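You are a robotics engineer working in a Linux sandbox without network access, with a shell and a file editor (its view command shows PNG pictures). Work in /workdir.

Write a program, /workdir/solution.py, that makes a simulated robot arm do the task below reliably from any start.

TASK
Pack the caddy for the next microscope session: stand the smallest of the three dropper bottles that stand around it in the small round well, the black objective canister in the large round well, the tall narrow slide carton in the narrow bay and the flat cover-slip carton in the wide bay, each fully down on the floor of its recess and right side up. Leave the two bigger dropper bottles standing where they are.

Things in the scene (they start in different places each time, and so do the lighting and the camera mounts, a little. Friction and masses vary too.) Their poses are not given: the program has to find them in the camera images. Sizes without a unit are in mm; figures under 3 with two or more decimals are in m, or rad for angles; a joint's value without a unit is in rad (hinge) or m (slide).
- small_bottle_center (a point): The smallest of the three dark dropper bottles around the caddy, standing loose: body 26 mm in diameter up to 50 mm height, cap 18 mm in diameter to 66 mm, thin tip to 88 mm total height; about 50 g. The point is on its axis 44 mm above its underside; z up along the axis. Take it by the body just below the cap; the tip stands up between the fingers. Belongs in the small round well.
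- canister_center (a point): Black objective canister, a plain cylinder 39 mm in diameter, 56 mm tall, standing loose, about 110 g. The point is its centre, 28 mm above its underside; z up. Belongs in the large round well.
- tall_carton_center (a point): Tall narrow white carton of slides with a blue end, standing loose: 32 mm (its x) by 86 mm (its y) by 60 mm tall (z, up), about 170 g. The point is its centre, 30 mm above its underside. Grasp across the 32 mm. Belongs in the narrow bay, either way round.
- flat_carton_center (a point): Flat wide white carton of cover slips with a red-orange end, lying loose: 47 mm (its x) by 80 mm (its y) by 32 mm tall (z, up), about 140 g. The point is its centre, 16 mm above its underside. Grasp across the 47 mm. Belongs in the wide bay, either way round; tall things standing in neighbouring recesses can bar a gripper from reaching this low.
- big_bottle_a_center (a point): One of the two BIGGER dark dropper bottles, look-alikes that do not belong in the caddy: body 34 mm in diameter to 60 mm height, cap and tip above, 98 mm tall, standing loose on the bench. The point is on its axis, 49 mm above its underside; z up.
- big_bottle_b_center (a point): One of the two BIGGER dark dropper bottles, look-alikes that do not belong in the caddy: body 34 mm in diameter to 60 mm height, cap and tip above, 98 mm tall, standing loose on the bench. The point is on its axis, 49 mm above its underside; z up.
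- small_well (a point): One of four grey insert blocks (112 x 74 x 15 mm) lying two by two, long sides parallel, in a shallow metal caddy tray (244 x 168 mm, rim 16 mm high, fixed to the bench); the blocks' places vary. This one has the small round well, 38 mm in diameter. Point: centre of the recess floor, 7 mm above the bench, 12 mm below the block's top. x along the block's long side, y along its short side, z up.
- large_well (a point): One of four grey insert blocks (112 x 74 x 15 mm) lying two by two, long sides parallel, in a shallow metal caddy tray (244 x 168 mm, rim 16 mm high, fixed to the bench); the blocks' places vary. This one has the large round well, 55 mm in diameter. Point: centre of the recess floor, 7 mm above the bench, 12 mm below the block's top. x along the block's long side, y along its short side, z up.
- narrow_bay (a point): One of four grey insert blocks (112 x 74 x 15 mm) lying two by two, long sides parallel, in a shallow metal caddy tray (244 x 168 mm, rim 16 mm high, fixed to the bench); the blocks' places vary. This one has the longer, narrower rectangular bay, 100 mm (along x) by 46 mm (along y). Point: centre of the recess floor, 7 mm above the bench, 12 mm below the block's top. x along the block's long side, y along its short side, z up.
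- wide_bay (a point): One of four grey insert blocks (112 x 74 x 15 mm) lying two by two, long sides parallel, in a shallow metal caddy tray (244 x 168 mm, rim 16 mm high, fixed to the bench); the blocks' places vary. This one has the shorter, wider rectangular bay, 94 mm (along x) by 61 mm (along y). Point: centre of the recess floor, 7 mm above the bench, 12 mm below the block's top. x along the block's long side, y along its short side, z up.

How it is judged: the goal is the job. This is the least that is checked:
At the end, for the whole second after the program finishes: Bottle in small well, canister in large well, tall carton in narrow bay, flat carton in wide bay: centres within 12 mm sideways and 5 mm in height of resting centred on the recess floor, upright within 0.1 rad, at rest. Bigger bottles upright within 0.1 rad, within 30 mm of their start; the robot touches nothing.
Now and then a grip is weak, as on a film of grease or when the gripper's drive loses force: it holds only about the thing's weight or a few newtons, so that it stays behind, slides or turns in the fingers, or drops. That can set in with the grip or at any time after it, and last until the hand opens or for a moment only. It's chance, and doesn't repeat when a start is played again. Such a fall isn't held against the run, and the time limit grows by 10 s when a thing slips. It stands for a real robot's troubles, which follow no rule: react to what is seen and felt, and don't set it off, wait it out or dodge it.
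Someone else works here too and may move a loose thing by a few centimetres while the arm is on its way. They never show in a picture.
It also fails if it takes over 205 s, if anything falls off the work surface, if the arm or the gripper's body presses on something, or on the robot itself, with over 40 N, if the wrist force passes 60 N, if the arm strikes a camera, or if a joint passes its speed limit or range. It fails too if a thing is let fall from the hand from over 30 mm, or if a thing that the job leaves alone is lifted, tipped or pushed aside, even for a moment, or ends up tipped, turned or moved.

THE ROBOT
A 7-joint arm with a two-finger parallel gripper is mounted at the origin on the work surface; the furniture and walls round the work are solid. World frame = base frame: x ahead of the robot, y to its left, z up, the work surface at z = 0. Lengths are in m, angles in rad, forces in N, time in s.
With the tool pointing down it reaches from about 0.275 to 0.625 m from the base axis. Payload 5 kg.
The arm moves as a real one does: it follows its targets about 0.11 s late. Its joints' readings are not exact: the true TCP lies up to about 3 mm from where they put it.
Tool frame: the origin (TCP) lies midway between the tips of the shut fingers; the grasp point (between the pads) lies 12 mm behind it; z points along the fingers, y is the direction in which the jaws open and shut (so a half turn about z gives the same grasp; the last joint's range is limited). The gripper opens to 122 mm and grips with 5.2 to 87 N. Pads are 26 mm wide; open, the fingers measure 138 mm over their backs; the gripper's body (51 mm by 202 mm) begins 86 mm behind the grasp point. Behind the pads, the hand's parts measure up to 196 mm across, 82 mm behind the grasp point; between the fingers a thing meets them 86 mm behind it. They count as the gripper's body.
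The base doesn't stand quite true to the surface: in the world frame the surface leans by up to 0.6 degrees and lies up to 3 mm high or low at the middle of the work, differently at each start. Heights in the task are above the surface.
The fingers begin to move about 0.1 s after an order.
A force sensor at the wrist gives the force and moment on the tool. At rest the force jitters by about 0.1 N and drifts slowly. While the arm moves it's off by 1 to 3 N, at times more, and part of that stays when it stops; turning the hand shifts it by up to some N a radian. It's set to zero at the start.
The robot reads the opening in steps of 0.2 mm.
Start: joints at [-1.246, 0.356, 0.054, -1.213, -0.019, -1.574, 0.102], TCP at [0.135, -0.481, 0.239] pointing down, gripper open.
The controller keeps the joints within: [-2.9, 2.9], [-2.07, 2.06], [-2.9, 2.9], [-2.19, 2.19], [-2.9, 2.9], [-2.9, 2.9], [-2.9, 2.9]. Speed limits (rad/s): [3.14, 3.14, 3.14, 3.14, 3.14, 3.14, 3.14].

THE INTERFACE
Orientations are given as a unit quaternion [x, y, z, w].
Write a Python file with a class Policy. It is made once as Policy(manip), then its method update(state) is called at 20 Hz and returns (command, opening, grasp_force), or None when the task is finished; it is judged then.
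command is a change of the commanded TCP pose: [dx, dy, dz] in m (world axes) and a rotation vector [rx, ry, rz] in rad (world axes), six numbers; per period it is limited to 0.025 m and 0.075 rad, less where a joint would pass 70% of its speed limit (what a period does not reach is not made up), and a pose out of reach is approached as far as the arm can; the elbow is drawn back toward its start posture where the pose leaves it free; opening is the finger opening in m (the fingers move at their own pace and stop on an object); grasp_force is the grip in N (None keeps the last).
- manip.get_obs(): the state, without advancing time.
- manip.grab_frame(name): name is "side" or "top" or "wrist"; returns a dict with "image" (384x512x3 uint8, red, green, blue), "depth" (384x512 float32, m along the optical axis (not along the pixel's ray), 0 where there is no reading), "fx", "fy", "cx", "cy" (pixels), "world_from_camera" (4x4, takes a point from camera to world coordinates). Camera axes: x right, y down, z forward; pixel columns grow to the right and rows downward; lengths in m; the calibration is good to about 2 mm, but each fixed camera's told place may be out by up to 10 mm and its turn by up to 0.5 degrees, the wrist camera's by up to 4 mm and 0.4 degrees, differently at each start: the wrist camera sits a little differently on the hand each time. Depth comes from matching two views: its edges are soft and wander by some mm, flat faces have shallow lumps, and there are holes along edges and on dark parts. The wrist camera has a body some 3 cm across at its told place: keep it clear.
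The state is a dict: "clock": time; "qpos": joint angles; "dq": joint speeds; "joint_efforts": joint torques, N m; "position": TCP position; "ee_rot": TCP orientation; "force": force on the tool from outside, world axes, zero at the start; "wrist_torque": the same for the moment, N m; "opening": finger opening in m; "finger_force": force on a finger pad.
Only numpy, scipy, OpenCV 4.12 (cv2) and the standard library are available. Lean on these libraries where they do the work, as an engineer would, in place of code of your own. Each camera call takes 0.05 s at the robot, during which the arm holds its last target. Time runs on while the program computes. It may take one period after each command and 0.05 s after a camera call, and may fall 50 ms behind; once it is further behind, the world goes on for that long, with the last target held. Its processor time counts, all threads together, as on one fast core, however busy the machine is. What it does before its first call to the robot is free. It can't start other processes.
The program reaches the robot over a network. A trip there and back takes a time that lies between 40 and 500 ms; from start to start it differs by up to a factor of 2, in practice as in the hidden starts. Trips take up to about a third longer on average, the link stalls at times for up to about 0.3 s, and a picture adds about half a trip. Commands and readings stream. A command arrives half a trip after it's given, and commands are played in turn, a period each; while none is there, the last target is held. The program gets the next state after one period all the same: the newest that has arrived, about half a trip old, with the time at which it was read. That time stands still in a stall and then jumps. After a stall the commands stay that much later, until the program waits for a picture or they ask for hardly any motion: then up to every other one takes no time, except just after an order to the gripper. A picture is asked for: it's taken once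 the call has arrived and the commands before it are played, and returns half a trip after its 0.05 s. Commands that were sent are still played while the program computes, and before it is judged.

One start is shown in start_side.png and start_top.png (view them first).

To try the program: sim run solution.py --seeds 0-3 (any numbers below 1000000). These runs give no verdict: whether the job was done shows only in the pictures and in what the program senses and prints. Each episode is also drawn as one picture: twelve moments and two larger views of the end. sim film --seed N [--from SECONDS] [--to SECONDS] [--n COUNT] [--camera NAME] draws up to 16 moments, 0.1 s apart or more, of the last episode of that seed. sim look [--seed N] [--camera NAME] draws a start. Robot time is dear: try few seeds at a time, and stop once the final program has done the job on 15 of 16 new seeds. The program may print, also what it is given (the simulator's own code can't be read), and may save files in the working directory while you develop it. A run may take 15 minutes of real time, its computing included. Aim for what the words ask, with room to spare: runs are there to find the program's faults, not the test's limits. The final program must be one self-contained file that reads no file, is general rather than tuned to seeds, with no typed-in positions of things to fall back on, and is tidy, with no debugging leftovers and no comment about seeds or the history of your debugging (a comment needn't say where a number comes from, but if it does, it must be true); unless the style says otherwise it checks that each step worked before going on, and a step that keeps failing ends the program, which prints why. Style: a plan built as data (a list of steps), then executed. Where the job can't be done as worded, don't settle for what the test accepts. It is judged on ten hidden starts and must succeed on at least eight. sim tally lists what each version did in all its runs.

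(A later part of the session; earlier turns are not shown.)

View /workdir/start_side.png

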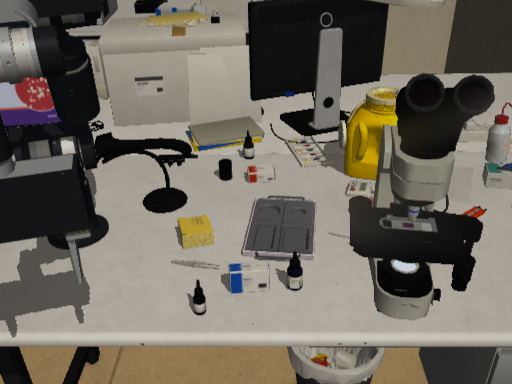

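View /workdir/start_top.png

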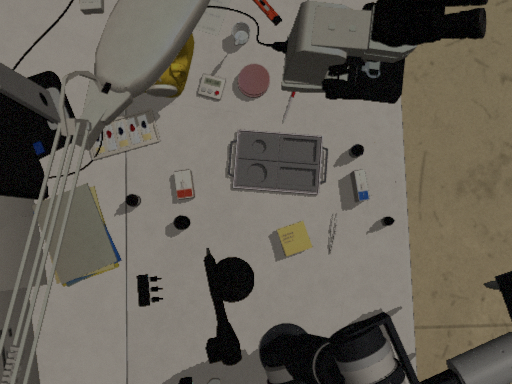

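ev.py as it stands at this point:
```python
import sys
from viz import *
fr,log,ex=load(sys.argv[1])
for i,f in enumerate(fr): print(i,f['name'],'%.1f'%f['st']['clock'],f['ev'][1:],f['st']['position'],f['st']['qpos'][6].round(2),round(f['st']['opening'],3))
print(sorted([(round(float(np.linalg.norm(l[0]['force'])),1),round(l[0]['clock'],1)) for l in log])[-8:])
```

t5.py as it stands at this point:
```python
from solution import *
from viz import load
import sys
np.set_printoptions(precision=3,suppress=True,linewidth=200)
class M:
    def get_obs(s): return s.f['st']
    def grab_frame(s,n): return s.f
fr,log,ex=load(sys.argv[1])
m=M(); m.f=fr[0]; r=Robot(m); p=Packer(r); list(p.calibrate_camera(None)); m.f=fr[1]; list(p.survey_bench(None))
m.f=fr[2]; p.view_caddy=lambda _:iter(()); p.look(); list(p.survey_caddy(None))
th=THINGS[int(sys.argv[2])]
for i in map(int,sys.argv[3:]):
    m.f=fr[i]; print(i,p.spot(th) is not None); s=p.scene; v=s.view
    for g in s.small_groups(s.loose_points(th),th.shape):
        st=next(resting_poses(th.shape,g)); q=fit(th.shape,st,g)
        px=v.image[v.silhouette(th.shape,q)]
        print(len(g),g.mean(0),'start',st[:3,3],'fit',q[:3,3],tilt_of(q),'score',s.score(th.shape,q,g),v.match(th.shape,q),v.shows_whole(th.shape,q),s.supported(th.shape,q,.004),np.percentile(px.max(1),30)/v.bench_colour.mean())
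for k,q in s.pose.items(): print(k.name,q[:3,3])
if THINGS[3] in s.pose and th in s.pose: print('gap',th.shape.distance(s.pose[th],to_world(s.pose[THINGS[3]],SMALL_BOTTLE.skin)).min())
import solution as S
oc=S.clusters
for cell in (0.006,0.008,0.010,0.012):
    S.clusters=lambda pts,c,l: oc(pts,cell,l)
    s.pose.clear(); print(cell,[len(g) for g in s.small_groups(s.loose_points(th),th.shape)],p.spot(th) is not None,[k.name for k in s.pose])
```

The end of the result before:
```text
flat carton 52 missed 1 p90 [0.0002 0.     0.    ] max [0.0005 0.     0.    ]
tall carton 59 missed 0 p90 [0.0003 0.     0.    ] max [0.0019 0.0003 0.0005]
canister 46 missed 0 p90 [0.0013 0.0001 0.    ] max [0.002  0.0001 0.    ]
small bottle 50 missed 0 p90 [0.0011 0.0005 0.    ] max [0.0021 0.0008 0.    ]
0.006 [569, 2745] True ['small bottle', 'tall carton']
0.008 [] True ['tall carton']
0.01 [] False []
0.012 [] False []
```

```bash
cd /workdir && awk 'length>115' solution.py; (cat dev.py; echo "MAX_FAILURES=1"; echo "PLAN[:]=PLAN[:11]") > dev2.py; sim run dev2.py --seeds 408 | tee out.txt; f=$(grep -o 'data/r[0-9]*.pkl' out.txt); python3 ev.py $f | tail -4; n=$(python3 ev.py $f | grep "'find', 'tall" | head -1 | cut -d' ' -f1); python3 t5.py $f 1 $n
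```

```text
seed 408: ran (25.82 s, 0.83 s of it while the program computed)
  peaks (forces smoothed over 0.04 s; joint_speed as a share of its limit): {'wrist_N': 2.23, 'joint_speed': 0.54}; upsets: ['small_bottle was moved 26 mm at 22.7 s']
  printed:
    0.9 > survey_caddy 
    5.3 > find flat carton
    8.1 > grasp flat carton
       hold[6] d [ 0.  -0.   0.2] turn 0.000 c [-0.8 -0.   1.1] match 1.00 op 46.1 ff 15.0
    14.8 > carry flat carton
       hold[7] d [0. 0. 0.] turn 0.000 c [-0.8  0.   1.1] match 0.99 op 46.1 ff 15.0
    17.8 > set_down flat carton
    21.1 > check_seated flat carton
       seat[8] flat carton [ 0.7 -0.6] h 0.1 tilt 0.00 yaw 0.019
    21.6 > find tall carton
    24.3 s: the caddy is packed.
    saved data/r2236049.pkl
seed 408 drawn, picture: /workdir/pics/film_67_408.png
1 run
7 wrist 17.8 ('carry', 'flat carton') [ 0.5499 -0.0544  0.0479] -1.35 0.046
8 wrist 21.6 ('check_seated', 'flat carton') [ 0.5501 -0.0544  0.0574] -1.4 0.065
9 wrist 24.3 ('find', 'tall carton') [0.4269 0.2382 0.1247] 0.33 0.122
[(2.5, 2.9), (2.6, 7.3), (2.6, 13.7), (2.6, 23.0), (2.7, 3.1), (2.7, 23.0), (2.8, 2.0), (3.6, 23.1)]
9 True
2815 [0.452 0.26  0.058] start [0.449 0.259 0.001] fit [ 0.447  0.26  -0.001] 0.0043980025252601486 score 0.9429787900950789 0.9497264021887825 True True 0.5947136563876652
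small bottle [ 0.379  0.259 -0.001]
tall carton [ 0.45   0.259 -0.001]
gap 0.013882731944143946
0.006 [543, 2818] True ['small bottle', 'tall carton']
0.008 [543, 2818] True ['small bottle', 'tall carton']
0.01 [] False []
0.012 [3361] True ['tall carton']
```

```bash
cd /workdir && cat > t9.py <<'E'
exec(open('t5.py').read().split('th=THINGS')[0])
th=THINGS[1]; m.f=fr[int(sys.argv[2])]; q=p.spot(th); v=p.scene.view; s=p.scene
px=v.image[v.silhouette(th.shape,q)]; print('blue share',v.coloured('blue',px).mean(), np.percentile((px/v.bench_colour)@[-1,0,1],[80,90,96]))
s.pose.clear()
pts=s.loose_points(th); g=[pts[i] for i in clusters(pts,0.004,120)]
from scipy.spatial import cKDTree
a=[x for x in g if np.linalg.norm(x.mean(0)[:2]-(.45,.26))<.02][0]; b=[x for x in g if np.linalg.norm(x.mean(0)[:2]-(.385,.26))<.02][0]
print('point gap',cKDTree(a[:,:2]).query(b[:,:2])[0].min())
E
python3 t9.py data/r2236049.pkl 9; python3 t9.py data/r2234979.pkl 3
```

```text
blue share 0.2244299674267101 [0.253 0.378 0.409]
point gap 0.01482523104628181
blue share 0.22503328894806923 [0.263 0.383 0.409]
point gap 0.011583316127280969
```

```bash
cd /workdir && md5sum solution.py; sim run solution.py --seeds 501-508
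```

```text
127ccbde5e02eb32268e43240a5bedbd  solution.py
seed 501: ran (102.96 s, 2.39 s of it while the program computed)
  peaks (forces smoothed over 0.04 s; joint_speed as a share of its limit): {'wrist_N': 2.8, 'joint_speed': 0.43}
  printed:
    101.2 s: the caddy is packed.
seed 502: ran (112.37 s, 2.62 s of it while the program computed)
  peaks (forces smoothed over 0.04 s; joint_speed as a share of its limit): {'wrist_N': 5.45, 'joint_speed': 0.43}; upsets: ['small_bottle was moved 20 mm at 3.8 s']
  printed:
    39.5 s: lift (tall carton) failed: the thing slid 35 mm and turned 0.00 rad
    110.7 s: the caddy is packed.
seed 503: ran (83.45 s, 2.19 s of it while the program computed)
  peaks (forces smoothed over 0.04 s; joint_speed as a share of its limit): {'wrist_N': 11.18, 'joint_speed': 0.51}
  printed:
    81.9 s: the caddy is packed.
seed 504: ran (110.21 s, 3.07 s of it while the program computed)
  peaks (forces smoothed over 0.04 s; joint_speed as a share of its limit): {'wrist_N': 3.04, 'joint_speed': 0.42}
  printed:
    14.5 s: lift (flat carton) failed: the grip gave way
    82.3 s: lift (small bottle) failed: the grip is weak
    108.6 s: the caddy is packed.
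seed 505: ran (93.22 s, 2.55 s of it while the program computed)
  peaks (forces smoothed over 0.04 s; joint_speed as a share of its limit): {'wrist_N': 4.72, 'joint_speed': 0.44}
  printed:
    91.6 s: the caddy is packed.
seed 506: ran (90.94 s, 2.75 s of it while the program computed)
  peaks (forces smoothed over 0.04 s; joint_speed as a share of its limit): {'wrist_N': 8.98, 'joint_speed': 0.53}; upsets: ['small_bottle was moved 34 mm at 2.6 s']
  printed:
    89.3 s: the caddy is packed.
seed 507: ran (85.64 s, 2.61 s of it while the program computed)
  peaks (forces smoothed over 0.04 s; joint_speed as a share of its limit): {'wrist_N': 5.02, 'joint_speed': 0.58}
  printed:
    84.0 s: the caddy is packed.
seed 508: ran (83.83 s, 2.05 s of it while the program computed)
  peaks (forces smoothed over 0.04 s; joint_speed as a share of its limit): {'wrist_N': 4.27, 'joint_speed': 0.5}; upsets: ['small_bottle was moved 34 mm at 3.0 s']
  printed:
    82.2 s: the caddy is packed.
seed 501 drawn, picture: /workdir/pics/film_75_501.png
seed 502 drawn, picture: /workdir/pics/film_75_502.png
seed 503 drawn, picture: /workdir/pics/film_75_503.png
seed 504 drawn, picture: /workdir/pics/film_75_504.png
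seed 505 drawn, picture: /workdir/pics/film_75_505.png
seed 506 drawn, picture: /workdir/pics/film_75_506.png
seed 507 drawn, picture: /workdir/pics/film_75_507.png
seed 508 drawn, picture: /workdir/pics/film_75_508.png
8 run
```

```bash
cd /workdir && sim run solution.py --seeds 509-516; cat > mont.py <<'E'
import cv2,glob,sys,numpy as np
def last(s): return sorted(glob.glob(f'pics/film_*_{s}.png'),key=lambda p:int(p.split('_')[1]))[-1]
for name,seeds in (('m1.png',range(501,509)),('m2.png',range(509,517))):
    ims=[]
    for s in seeds:
        im=cv2.imread(last(s))[675:].copy(); cv2.putText(im,str(s),(10,430),0,1.3,(0,255,255),3); ims.append(im)
    m=np.vstack([np.hstack(ims[i:i+2]) for i in range(0,8,2)]); cv2.imwrite(name,cv2.resize(m,None,fx=.8,fy=.8,interpolation=cv2.INTER_AREA))
E
python3 mont.py
```

View /workdir/m1.png

View /workdir/m2.png

```text
seed 509: ran (76.88 s, 2.03 s of it while the program computed)
  peaks (forces smoothed over 0.04 s; joint_speed as a share of its limit): {'wrist_N': 15.48, 'joint_speed': 0.54}
  printed:
    75.3 s: the caddy is packed.
seed 510: ran (83.56 s, 2.01 s of it while the program computed)
  peaks (forces smoothed over 0.04 s; joint_speed as a share of its limit): {'wrist_N': 3.7, 'joint_speed': 0.49}
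  printed:
    81.9 s: the caddy is packed.
seed 511: ran (90.88 s, 3.04 s of it while the program computed)
  peaks (forces smoothed over 0.04 s; joint_speed as a share of its limit): {'wrist_N': 5.12, 'joint_speed': 0.45}
  printed:
    89.3 s: the caddy is packed.
seed 512: ran (99.13 s, 2.08 s of it while the program computed)
  peaks (forces smoothed over 0.04 s; joint_speed as a share of its limit): {'wrist_N': 2.58, 'joint_speed': 0.43}
  printed:
    97.4 s: the caddy is packed.
seed 513: ran (88.45 s, 2.54 s of it while the program computed)
  peaks (forces smoothed over 0.04 s; joint_speed as a share of its limit): {'wrist_N': 3.06, 'joint_speed': 0.52}; upsets: ['small_bottle was moved 31 mm at 24.4 s']
  printed:
    86.8 s: the caddy is packed.
seed 514: ran (84.89 s, 2.1 s of it while the program computed)
  peaks (forces smoothed over 0.04 s; joint_speed as a share of its limit): {'wrist_N': 7.13, 'joint_speed': 0.48}
  printed:
    16.9 s: while carrying the flat carton, the grip gave way
    83.3 s: the caddy is packed.
seed 515: ran (83.84 s, 2.07 s of it while the program computed)
  peaks (forces smoothed over 0.04 s; joint_speed as a share of its limit): {'wrist_N': 8.45, 'joint_speed': 0.42}
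  printed:
    82.3 s: the caddy is packed.
seed 516: ran (103.7 s, 2.07 s of it while the program computed)
  peaks (forces smoothed over 0.04 s; joint_speed as a share of its limit): {'wrist_N': 10.68, 'joint_speed': 0.6}; upsets: ['small_bottle was moved 31 mm at 28.0 s']
  printed:
    38.3 s: lift (tall carton) failed: the thing slid 32 mm and turned 0.00 rad
    102.0 s: the caddy is packed.
seed 509 drawn, picture: /workdir/pics/film_83_509.png
seed 510 drawn, picture: /workdir/pics/film_83_510.png
seed 511 drawn, picture: /workdir/pics/film_83_511.png
seed 512 drawn, picture: /workdir/pics/film_83_512.png
seed 513 drawn, picture: /workdir/pics/film_83_513.png
seed 514 drawn, picture: /workdir/pics/film_83_514.png
seed 515 drawn, picture: /workdir/pics/film_83_515.png
seed 516 drawn, picture: /workdir/pics/film_83_516.png
8 run
```

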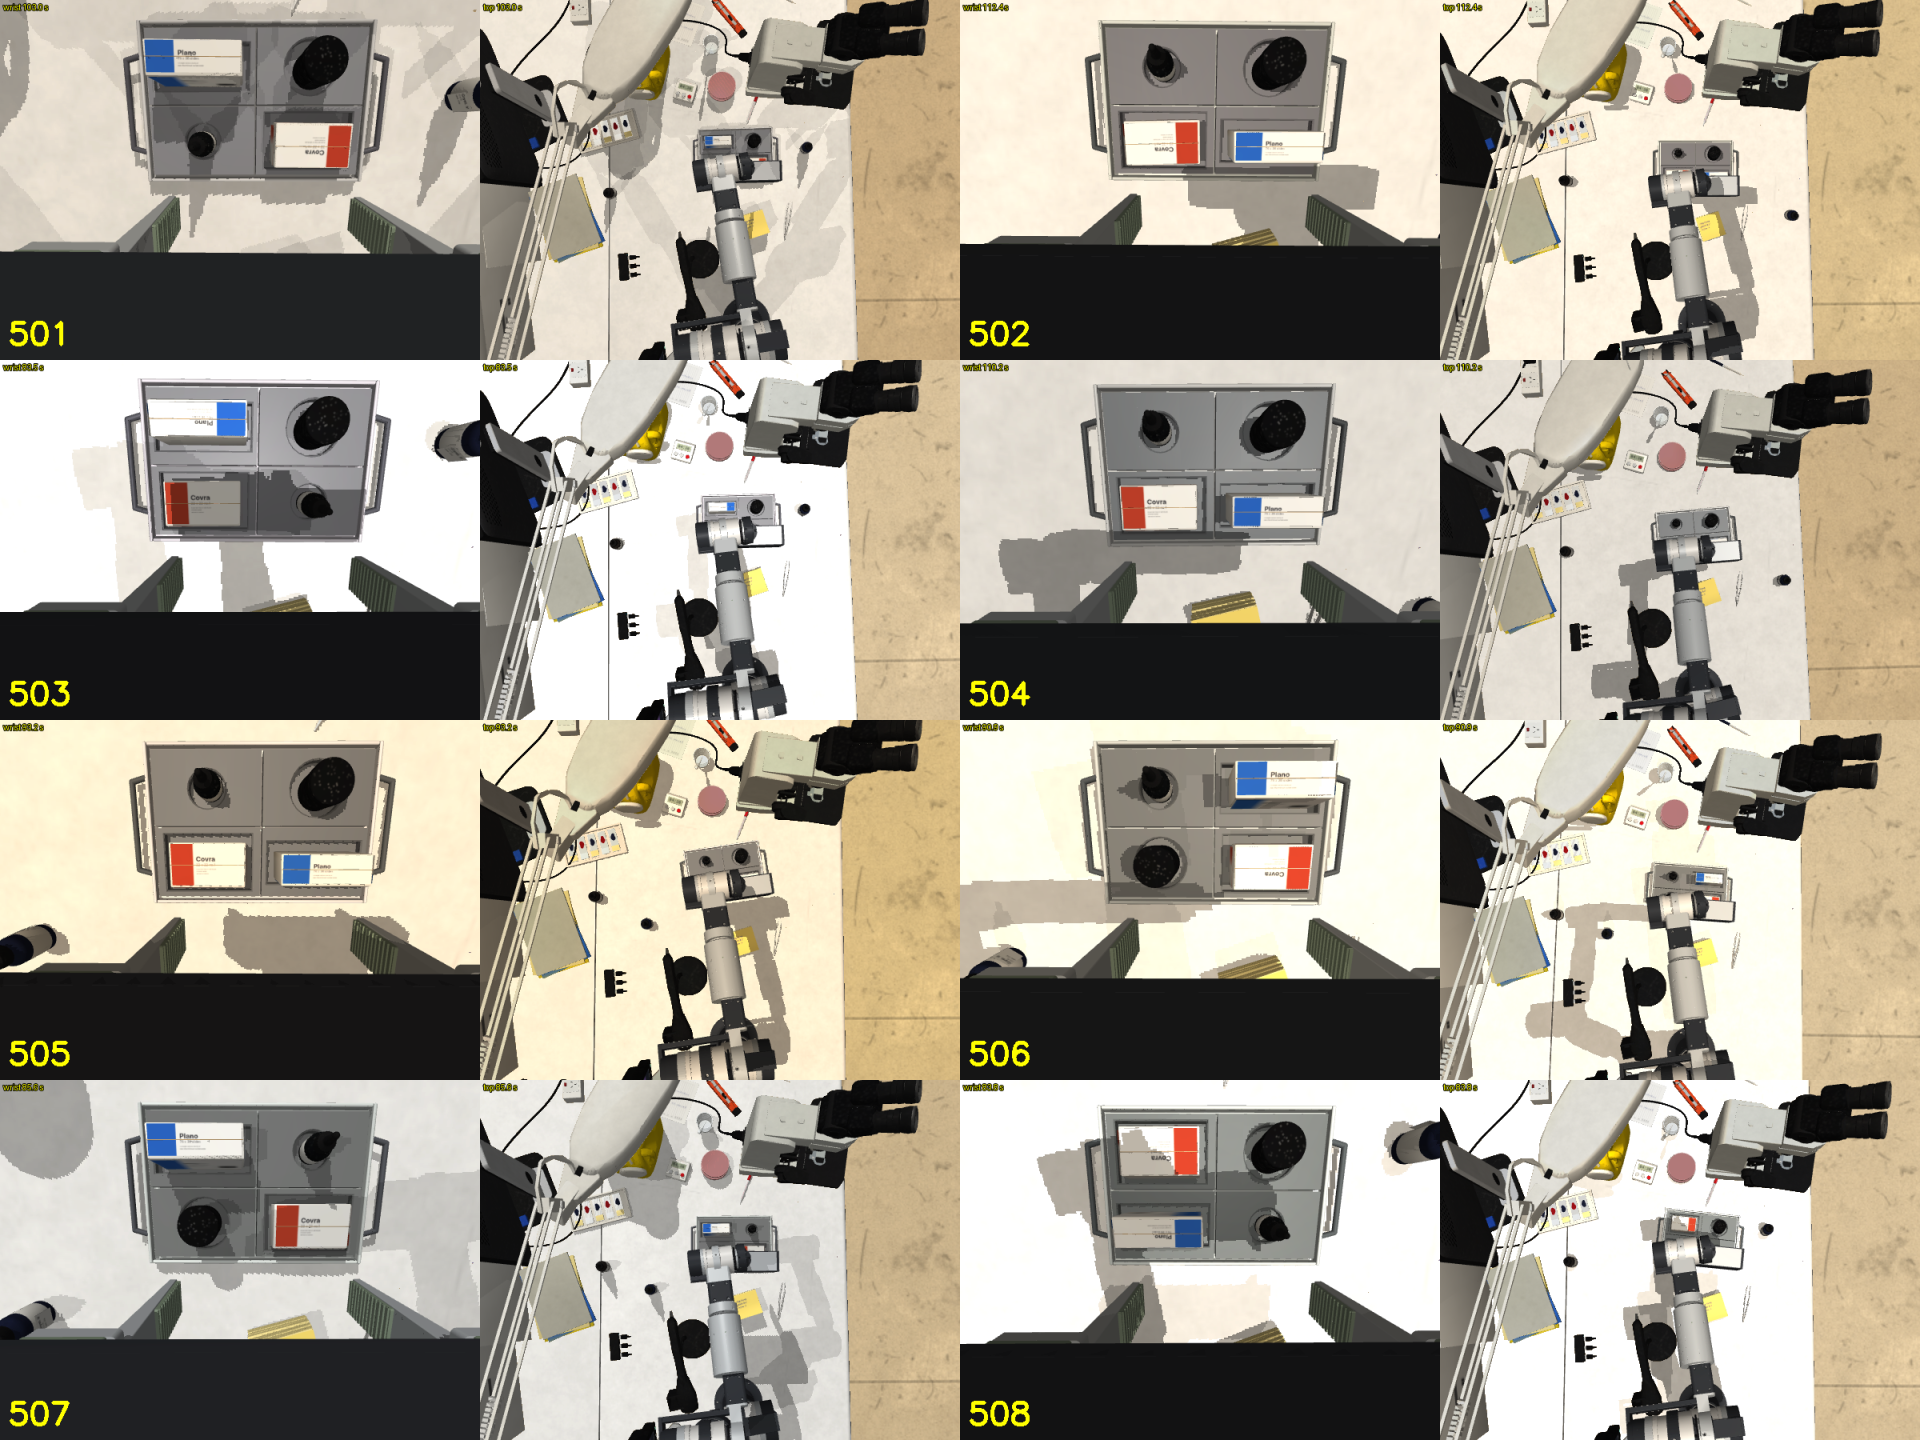

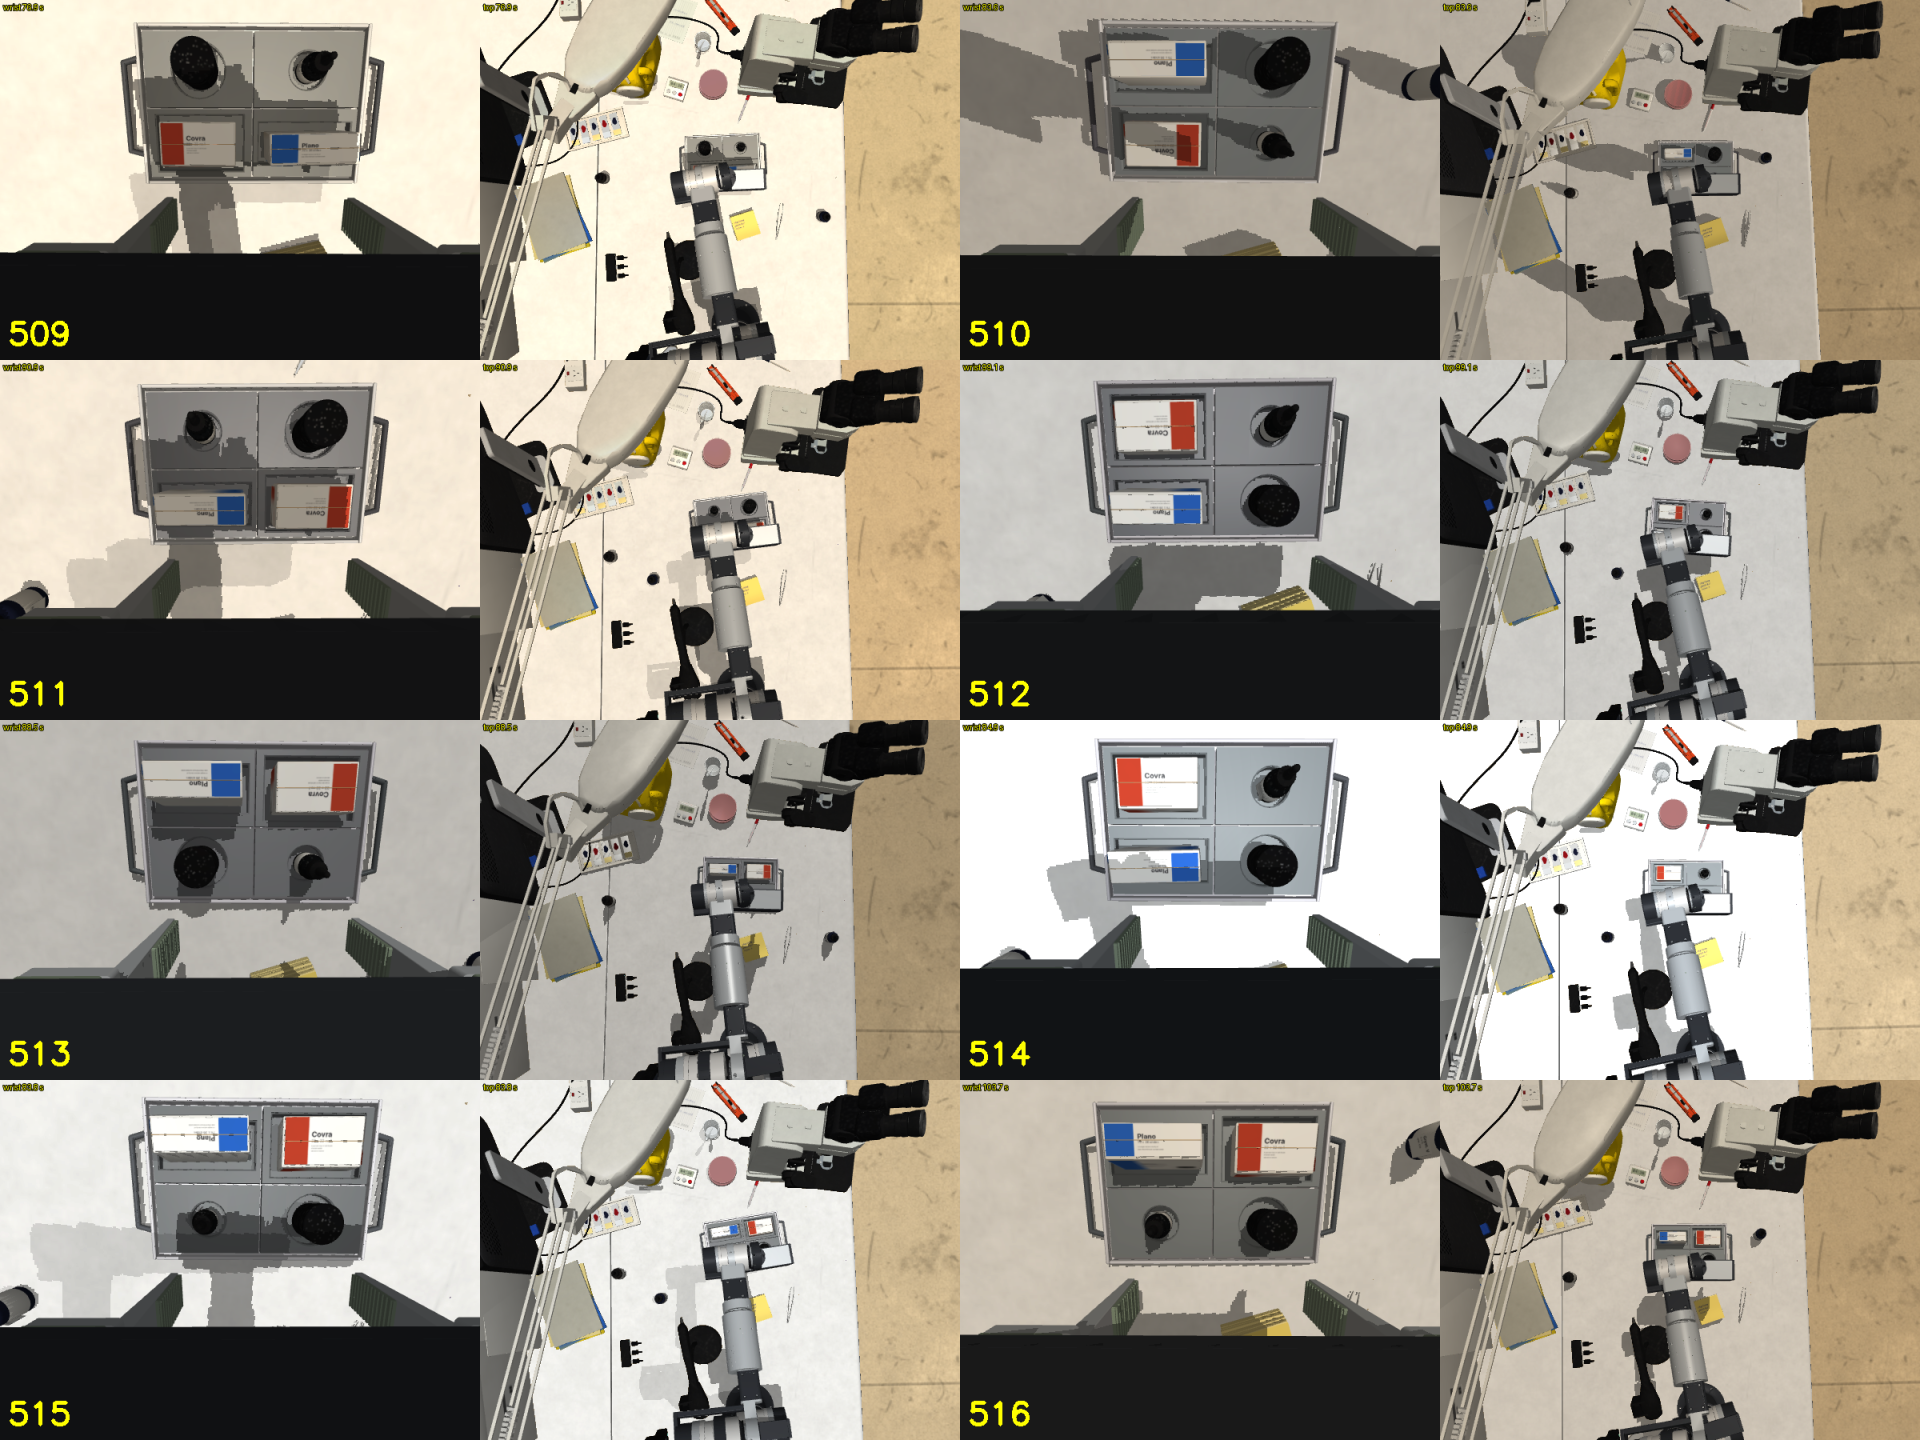

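```bash
cd /workdir && sim tally | tail -7; md5sum solution.py; awk 'length>115' solution.py; grep -niE 'seed|debug|todo|open\(|pickle' solution.py; grep -n 'print(' solution.py; wc -l solution.py
```

```text
version 19, solution.py: 8 runs, on seeds 301-308; peak wrist force 16 N, highest fall 0 mm, largest shift of a thing to be left alone 1 mm
version 20, dev2.py: 1 runs, on seeds 301; peak wrist force 2 N, highest fall 0 mm, largest shift of a thing to be left alone 0 mm
version 21, dev2.py: 1 runs, on seeds 302; peak wrist force 3 N, highest fall 0 mm, largest shift of a thing to be left alone 0 mm
version 22, solution.py: 8 runs, on seeds 401-408; peak wrist force 10 N, highest fall 0 mm, largest shift of a thing to be left alone 1 mm
version 23, dev2.py: 1 runs, on seeds 408; peak wrist force 3 N, highest fall 0 mm, largest shift of a thing to be left alone 0 mm
version 24, dev2.py: 1 runs, on seeds 408; peak wrist force 2 N, highest fall 0 mm, largest shift of a thing to be left alone 0 mm
version 25, solution.py as it stands: 16 runs, on seeds 501-516; peak wrist force 16 N, highest fall 1 mm, largest shift of a thing to be left alone 1 mm
127ccbde5e02eb32268e43240a5bedbd  solution.py
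1163:                print(f"{robot.clock:.1f} s: while carrying the {thing.name}, {trouble}")
1431:                print(f"{self.robot.clock:.1f} s: {step} failed: {reason}")
1437:                    print(f"Giving up: {step} has failed {MAX_FAILURES} times, last because {reason}.")
1439:        print(f"{self.robot.clock:.1f} s: the caddy is packed.")
1439 solution.py
```

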